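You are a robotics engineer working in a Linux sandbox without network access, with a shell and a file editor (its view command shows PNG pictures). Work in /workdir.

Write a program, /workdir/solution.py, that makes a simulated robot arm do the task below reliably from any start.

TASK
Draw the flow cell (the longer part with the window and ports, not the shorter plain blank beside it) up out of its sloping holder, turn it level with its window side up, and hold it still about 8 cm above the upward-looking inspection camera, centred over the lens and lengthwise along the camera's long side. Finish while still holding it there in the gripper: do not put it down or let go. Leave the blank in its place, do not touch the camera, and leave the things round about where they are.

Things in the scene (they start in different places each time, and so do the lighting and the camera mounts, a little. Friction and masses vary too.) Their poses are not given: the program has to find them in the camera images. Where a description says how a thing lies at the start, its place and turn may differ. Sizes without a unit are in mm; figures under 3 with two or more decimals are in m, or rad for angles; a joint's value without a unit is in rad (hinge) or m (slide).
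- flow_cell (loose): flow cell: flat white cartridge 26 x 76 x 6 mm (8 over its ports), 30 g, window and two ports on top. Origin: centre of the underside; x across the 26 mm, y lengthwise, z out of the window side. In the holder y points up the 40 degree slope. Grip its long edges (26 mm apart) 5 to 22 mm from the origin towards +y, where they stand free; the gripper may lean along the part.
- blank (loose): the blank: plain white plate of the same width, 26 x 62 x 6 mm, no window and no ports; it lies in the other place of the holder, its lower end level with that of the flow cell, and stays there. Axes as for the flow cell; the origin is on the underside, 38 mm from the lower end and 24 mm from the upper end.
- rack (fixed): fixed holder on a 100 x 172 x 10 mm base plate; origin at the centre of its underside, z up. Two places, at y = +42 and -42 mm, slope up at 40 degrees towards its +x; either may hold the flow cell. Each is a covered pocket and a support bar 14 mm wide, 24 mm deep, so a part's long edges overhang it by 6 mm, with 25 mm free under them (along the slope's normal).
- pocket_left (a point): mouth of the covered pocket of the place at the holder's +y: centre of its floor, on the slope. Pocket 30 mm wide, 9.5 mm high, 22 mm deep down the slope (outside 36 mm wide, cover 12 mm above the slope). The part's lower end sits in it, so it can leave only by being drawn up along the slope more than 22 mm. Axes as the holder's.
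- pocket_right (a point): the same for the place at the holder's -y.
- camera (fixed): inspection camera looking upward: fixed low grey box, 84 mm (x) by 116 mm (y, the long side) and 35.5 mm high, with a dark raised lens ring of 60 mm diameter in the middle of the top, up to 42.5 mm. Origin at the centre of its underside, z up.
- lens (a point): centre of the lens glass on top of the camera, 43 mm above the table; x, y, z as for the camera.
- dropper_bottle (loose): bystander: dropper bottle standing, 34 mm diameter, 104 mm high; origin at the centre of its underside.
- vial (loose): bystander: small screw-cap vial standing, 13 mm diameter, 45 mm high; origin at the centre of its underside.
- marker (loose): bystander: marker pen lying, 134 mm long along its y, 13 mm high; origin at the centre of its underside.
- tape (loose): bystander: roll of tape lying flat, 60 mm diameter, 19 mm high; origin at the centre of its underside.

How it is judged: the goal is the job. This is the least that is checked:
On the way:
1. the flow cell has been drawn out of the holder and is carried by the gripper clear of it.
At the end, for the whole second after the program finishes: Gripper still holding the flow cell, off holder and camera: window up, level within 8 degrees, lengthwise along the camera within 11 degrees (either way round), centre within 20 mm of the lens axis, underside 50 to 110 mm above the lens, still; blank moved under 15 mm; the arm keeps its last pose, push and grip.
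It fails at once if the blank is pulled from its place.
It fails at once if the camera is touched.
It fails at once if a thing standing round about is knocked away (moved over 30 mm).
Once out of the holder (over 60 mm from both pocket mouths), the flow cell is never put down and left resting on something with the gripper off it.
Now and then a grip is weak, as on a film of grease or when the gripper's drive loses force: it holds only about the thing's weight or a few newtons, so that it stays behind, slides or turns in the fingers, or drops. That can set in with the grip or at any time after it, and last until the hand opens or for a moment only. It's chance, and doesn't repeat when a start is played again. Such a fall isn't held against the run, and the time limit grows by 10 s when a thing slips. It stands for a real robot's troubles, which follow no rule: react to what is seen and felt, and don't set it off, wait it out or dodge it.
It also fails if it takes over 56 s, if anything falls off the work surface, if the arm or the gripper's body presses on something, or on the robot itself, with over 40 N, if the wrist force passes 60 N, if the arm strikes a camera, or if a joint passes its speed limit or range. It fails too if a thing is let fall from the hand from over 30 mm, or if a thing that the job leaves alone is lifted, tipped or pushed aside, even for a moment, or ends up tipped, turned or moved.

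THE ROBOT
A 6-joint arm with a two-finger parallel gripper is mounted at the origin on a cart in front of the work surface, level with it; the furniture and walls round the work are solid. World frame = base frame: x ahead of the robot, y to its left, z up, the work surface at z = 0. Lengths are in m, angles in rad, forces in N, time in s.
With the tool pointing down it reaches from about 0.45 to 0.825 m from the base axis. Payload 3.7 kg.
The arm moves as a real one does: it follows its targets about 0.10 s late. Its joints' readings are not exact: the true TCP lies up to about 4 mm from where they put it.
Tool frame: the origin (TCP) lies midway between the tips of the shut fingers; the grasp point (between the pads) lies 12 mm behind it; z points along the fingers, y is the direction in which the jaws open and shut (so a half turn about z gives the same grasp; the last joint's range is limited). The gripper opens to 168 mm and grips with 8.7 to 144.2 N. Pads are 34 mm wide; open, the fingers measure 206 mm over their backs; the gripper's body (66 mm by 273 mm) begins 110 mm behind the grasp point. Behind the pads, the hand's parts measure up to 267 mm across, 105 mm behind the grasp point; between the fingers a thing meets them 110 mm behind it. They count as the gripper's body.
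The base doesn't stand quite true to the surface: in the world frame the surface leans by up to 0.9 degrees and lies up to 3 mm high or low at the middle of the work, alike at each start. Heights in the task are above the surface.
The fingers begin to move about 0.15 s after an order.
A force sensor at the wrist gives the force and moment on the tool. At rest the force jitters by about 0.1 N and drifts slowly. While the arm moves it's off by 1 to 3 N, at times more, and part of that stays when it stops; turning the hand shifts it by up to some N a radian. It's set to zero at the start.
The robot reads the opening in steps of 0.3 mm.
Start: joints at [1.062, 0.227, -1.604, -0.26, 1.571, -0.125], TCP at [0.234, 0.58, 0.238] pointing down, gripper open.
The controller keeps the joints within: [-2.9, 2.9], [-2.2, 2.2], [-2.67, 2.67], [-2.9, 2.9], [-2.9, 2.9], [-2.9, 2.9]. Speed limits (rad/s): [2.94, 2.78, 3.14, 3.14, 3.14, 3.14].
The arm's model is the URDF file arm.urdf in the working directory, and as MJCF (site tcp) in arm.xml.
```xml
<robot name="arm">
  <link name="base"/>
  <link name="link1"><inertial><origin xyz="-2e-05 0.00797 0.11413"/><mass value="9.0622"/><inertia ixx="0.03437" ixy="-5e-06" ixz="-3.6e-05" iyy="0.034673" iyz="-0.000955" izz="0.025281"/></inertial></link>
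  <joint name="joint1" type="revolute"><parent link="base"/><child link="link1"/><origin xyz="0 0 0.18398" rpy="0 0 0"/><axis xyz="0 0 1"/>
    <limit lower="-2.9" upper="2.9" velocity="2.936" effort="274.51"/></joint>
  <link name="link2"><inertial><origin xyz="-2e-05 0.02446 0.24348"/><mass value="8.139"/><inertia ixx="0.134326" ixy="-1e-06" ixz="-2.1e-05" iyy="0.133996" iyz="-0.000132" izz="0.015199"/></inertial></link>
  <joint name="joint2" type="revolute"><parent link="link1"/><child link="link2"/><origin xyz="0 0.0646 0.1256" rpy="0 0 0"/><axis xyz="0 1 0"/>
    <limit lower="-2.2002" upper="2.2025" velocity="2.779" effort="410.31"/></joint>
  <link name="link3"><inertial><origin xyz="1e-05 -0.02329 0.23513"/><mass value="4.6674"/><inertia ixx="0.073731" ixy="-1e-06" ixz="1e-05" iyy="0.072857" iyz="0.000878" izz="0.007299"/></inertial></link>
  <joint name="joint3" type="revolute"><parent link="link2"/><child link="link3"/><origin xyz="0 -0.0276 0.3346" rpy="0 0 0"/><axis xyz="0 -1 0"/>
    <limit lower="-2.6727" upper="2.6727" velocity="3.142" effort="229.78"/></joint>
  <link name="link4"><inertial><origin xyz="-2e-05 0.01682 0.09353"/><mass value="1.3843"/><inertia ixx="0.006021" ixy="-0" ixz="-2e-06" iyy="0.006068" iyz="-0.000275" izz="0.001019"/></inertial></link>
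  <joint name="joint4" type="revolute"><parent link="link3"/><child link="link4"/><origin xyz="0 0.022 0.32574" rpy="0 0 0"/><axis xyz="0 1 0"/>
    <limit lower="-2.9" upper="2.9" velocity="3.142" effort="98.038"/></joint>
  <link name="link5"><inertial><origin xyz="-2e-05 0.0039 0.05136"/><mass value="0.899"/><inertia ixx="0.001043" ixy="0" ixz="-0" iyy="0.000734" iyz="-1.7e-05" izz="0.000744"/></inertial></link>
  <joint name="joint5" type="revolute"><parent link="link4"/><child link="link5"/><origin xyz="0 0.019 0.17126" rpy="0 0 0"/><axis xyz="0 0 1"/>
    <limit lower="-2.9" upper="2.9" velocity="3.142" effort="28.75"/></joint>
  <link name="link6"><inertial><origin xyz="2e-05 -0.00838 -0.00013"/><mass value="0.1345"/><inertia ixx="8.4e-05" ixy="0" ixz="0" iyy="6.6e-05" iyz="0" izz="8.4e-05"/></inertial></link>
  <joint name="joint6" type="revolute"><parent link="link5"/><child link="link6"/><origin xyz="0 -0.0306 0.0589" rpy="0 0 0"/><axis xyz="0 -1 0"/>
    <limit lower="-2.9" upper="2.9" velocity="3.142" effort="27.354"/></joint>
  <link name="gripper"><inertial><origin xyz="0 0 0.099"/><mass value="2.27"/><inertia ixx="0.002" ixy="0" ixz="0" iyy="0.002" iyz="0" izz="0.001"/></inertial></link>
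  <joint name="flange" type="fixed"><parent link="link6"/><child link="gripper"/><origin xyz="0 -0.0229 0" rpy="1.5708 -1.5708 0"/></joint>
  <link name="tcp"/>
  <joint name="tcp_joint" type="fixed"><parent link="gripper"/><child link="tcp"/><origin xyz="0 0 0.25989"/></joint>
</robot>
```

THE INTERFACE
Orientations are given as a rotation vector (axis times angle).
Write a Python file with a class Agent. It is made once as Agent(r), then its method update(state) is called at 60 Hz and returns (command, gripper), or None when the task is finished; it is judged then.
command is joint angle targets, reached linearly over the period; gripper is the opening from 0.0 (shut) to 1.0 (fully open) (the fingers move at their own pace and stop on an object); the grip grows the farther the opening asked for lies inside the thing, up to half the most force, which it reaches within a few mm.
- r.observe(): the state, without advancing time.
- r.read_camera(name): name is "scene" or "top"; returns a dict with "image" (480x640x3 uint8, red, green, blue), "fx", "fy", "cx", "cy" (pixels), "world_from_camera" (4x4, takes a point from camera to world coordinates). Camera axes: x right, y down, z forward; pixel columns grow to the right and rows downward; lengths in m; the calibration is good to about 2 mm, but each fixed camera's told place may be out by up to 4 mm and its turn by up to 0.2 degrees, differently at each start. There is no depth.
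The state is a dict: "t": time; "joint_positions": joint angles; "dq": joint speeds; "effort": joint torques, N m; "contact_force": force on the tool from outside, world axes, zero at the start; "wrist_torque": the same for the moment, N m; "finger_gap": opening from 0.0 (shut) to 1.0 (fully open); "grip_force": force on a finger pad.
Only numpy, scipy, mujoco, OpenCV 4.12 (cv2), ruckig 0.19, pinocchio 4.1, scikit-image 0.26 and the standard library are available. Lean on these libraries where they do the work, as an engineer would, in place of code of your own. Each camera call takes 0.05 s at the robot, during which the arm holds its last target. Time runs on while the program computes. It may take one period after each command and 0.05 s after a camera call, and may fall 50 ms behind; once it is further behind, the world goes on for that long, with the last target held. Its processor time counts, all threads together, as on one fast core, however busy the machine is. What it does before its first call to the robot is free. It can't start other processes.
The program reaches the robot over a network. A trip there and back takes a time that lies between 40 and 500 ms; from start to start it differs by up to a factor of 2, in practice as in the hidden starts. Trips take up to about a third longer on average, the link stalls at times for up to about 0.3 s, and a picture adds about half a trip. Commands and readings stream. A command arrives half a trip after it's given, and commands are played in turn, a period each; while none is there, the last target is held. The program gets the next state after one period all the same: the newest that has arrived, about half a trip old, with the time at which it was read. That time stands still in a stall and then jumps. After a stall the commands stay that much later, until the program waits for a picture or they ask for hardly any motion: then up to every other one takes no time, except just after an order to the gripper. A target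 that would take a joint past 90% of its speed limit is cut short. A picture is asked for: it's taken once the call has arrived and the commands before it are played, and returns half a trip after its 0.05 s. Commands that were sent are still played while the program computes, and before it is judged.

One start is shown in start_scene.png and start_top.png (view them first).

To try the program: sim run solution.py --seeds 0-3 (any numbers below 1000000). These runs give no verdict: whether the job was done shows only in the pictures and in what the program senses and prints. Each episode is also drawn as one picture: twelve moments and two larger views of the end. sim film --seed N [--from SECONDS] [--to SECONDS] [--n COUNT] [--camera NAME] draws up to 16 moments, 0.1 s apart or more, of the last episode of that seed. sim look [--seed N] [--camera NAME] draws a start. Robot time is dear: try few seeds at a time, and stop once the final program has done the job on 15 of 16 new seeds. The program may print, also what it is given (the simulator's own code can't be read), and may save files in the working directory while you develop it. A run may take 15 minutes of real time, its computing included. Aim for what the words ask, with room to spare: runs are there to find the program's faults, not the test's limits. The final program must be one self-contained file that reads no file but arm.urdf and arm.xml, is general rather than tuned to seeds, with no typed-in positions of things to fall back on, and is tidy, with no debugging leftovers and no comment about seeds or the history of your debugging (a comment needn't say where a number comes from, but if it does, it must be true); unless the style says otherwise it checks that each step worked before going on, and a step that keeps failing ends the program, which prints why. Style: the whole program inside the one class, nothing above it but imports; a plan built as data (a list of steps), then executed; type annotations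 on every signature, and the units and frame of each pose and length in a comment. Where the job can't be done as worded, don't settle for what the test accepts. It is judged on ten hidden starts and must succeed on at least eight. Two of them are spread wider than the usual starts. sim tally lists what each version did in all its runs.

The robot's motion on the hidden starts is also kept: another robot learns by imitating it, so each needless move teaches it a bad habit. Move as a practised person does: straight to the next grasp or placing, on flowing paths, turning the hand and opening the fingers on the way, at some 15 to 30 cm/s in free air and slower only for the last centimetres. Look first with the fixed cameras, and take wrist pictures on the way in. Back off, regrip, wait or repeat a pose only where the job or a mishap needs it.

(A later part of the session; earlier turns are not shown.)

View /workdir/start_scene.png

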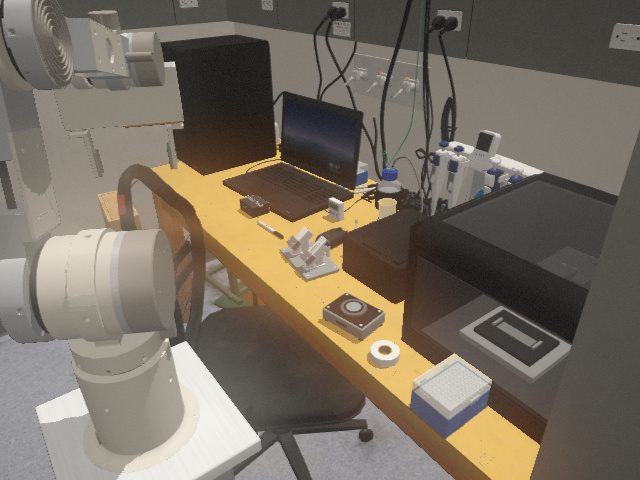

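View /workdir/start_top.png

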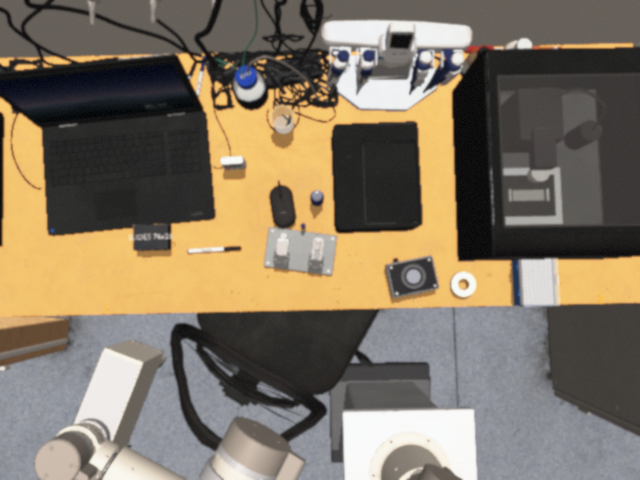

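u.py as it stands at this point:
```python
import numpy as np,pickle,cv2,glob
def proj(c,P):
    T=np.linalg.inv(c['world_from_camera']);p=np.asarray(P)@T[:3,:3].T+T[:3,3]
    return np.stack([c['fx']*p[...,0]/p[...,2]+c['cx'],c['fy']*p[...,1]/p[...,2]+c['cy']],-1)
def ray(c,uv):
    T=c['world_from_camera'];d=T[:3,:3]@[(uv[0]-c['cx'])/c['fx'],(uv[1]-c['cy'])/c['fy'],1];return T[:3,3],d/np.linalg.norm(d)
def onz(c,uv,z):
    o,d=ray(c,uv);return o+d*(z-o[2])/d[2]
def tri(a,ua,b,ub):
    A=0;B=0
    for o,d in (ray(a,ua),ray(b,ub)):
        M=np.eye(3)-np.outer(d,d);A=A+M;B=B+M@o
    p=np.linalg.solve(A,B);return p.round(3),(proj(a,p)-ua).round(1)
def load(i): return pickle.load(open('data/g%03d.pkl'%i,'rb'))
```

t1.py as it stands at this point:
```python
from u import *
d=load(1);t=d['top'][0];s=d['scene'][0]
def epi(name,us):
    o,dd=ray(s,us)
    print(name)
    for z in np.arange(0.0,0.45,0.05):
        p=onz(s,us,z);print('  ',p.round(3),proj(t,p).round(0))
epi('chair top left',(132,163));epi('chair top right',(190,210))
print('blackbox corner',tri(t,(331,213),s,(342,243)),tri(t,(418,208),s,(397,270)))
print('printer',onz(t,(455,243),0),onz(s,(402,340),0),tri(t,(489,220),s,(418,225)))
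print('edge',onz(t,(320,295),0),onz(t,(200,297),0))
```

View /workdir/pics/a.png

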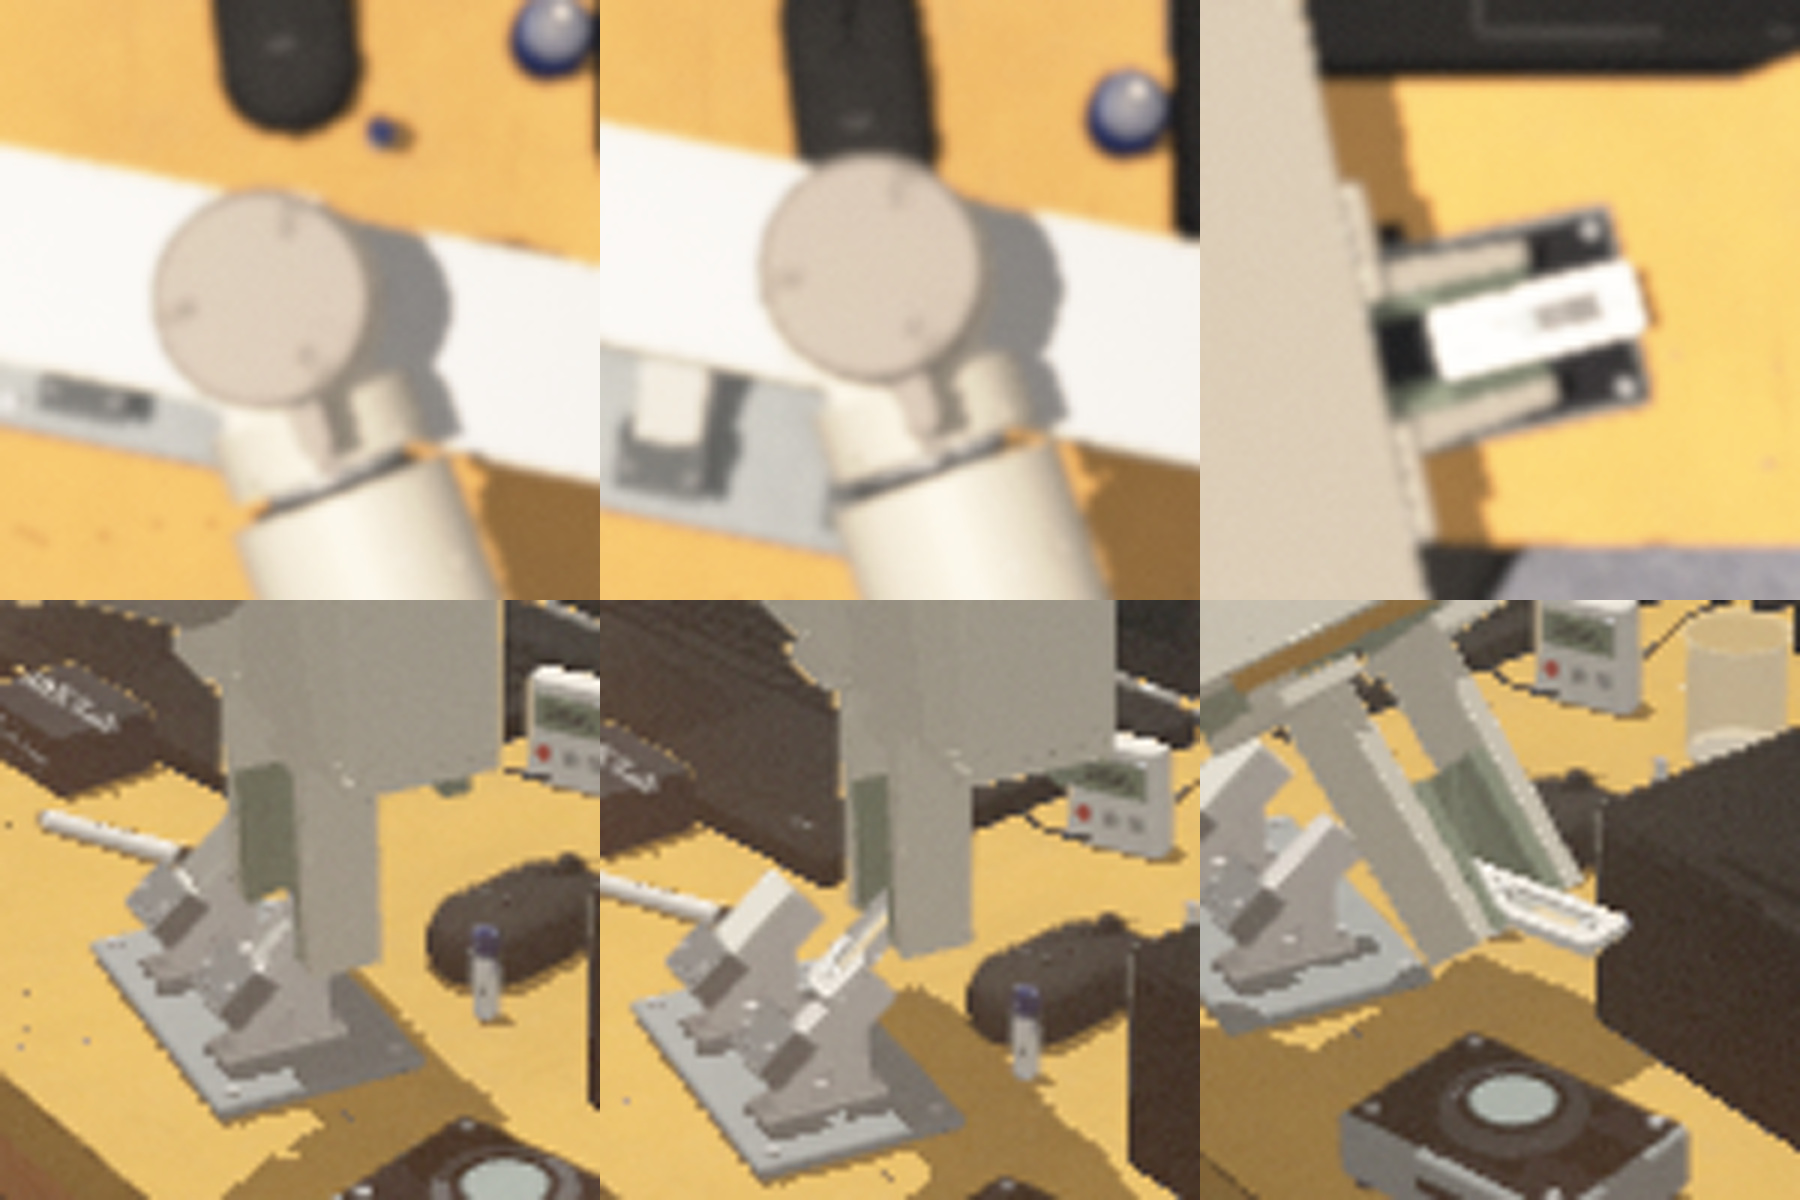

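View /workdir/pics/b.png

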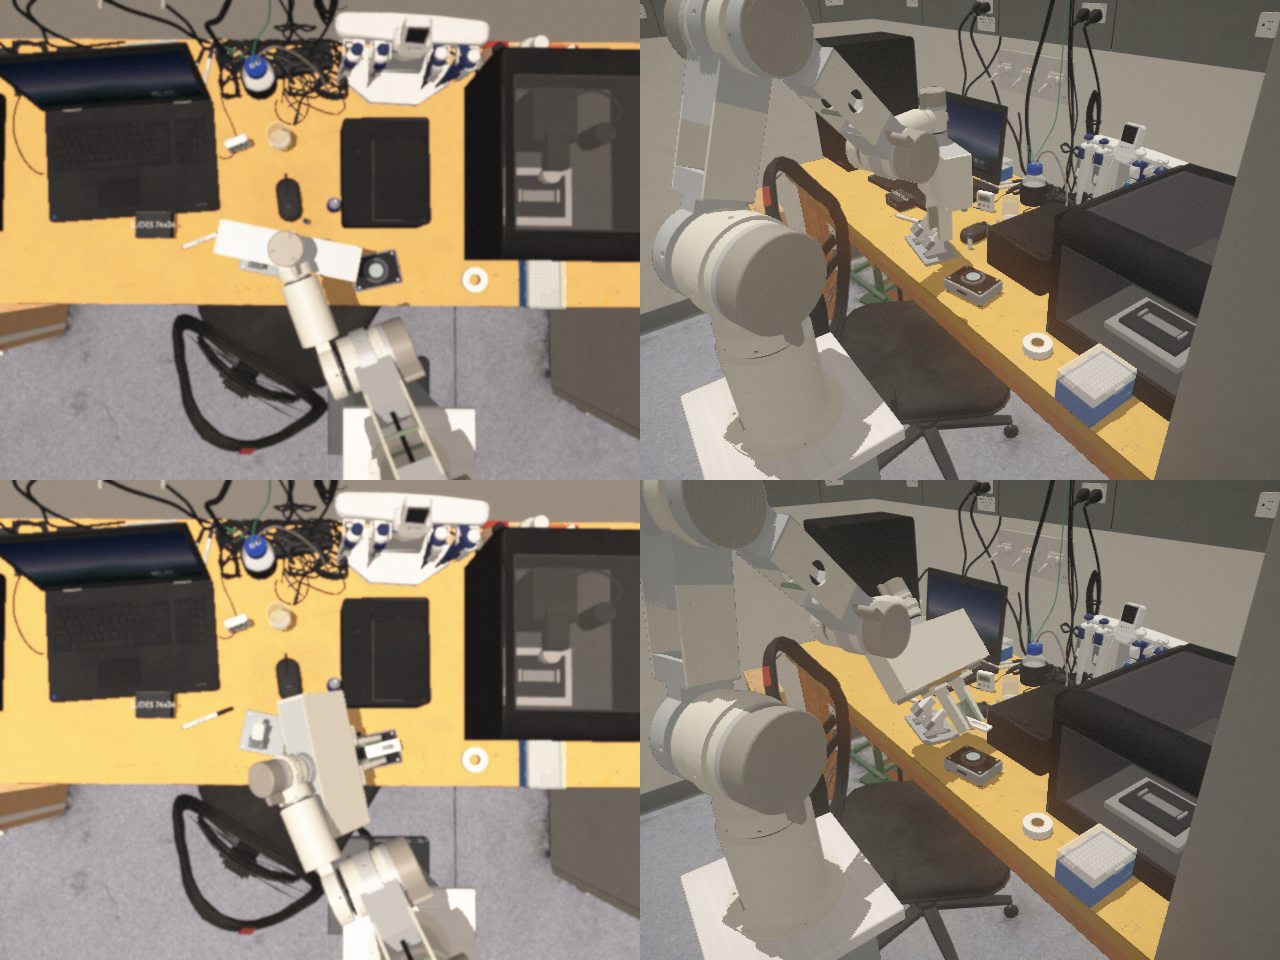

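```bash
cd /workdir; cat > t1.py <<'E'
from u import *
log,pics=pickle.load(open('data/e000.pkl','rb'));t,s=pics[1][2:]
print('tag',tri(t,(247,451),s,(126,197)))
cv2.imwrite('pics/a.png',np.hstack([cv2.resize(t['image'][280:480,150:350],None,fx=4,fy=4),cv2.resize(s['image'][140:340,70:270],None,fx=4,fy=4)])[...,::-1])
for uv in [(178,322),(182,380),(205,425),(240,445),(285,435),(318,408)]:
    print(uv,[(z,onz(t,uv,z)[:2].round(2).tolist(),proj(s,onz(t,uv,z)).round().tolist()) for z in (0,.1,.2,.3,.35)])
E
python3 t1.py
```

View /workdir/pics/a.png

```text
tag (array([0.132, 0.366, 0.257]), array([-0.2,  0.7]))
(178, 322) [(0, [0.36, 0.56], [202.0, 234.0]), (0.1, [0.37, 0.54], [203.0, 205.0]), (0.2, [0.38, 0.52], [205.0, 174.0]), (0.3, [0.39, 0.49], [207.0, 140.0]), (0.35, [0.39, 0.48], [208.0, 121.0])]
(182, 380) [(0, [0.22, 0.55], [157.0, 251.0]), (0.1, [0.24, 0.53], [161.0, 220.0]), (0.2, [0.26, 0.51], [164.0, 186.0]), (0.3, [0.28, 0.49], [168.0, 150.0]), (0.35, [0.29, 0.47], [170.0, 130.0])]
(205, 425) [(0, [0.11, 0.49], [125.0, 272.0]), (0.1, [0.14, 0.48], [130.0, 239.0]), (0.2, [0.17, 0.46], [135.0, 202.0]), (0.3, [0.2, 0.44], [140.0, 163.0]), (0.35, [0.21, 0.43], [143.0, 141.0])]
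(240, 445) [(0, [0.06, 0.41], [117.0, 294.0]), (0.1, [0.09, 0.4], [122.0, 257.0]), (0.2, [0.13, 0.39], [127.0, 218.0]), (0.3, [0.16, 0.37], [133.0, 175.0]), (0.35, [0.17, 0.37], [136.0, 152.0])]
(285, 435) [(0, [0.09, 0.3], [141.0, 312.0]), (0.1, [0.12, 0.3], [145.0, 272.0]), (0.2, [0.15, 0.29], [150.0, 230.0]), (0.3, [0.18, 0.29], [155.0, 184.0]), (0.35, [0.19, 0.29], [158.0, 160.0])]
(318, 408) [(0, [0.15, 0.22], [181.0, 318.0]), (0.1, [0.18, 0.22], [183.0, 278.0]), (0.2, [0.2, 0.23], [187.0, 234.0]), (0.3, [0.23, 0.23], [190.0, 187.0]), (0.35, [0.24, 0.23], [192.0, 163.0])]
```

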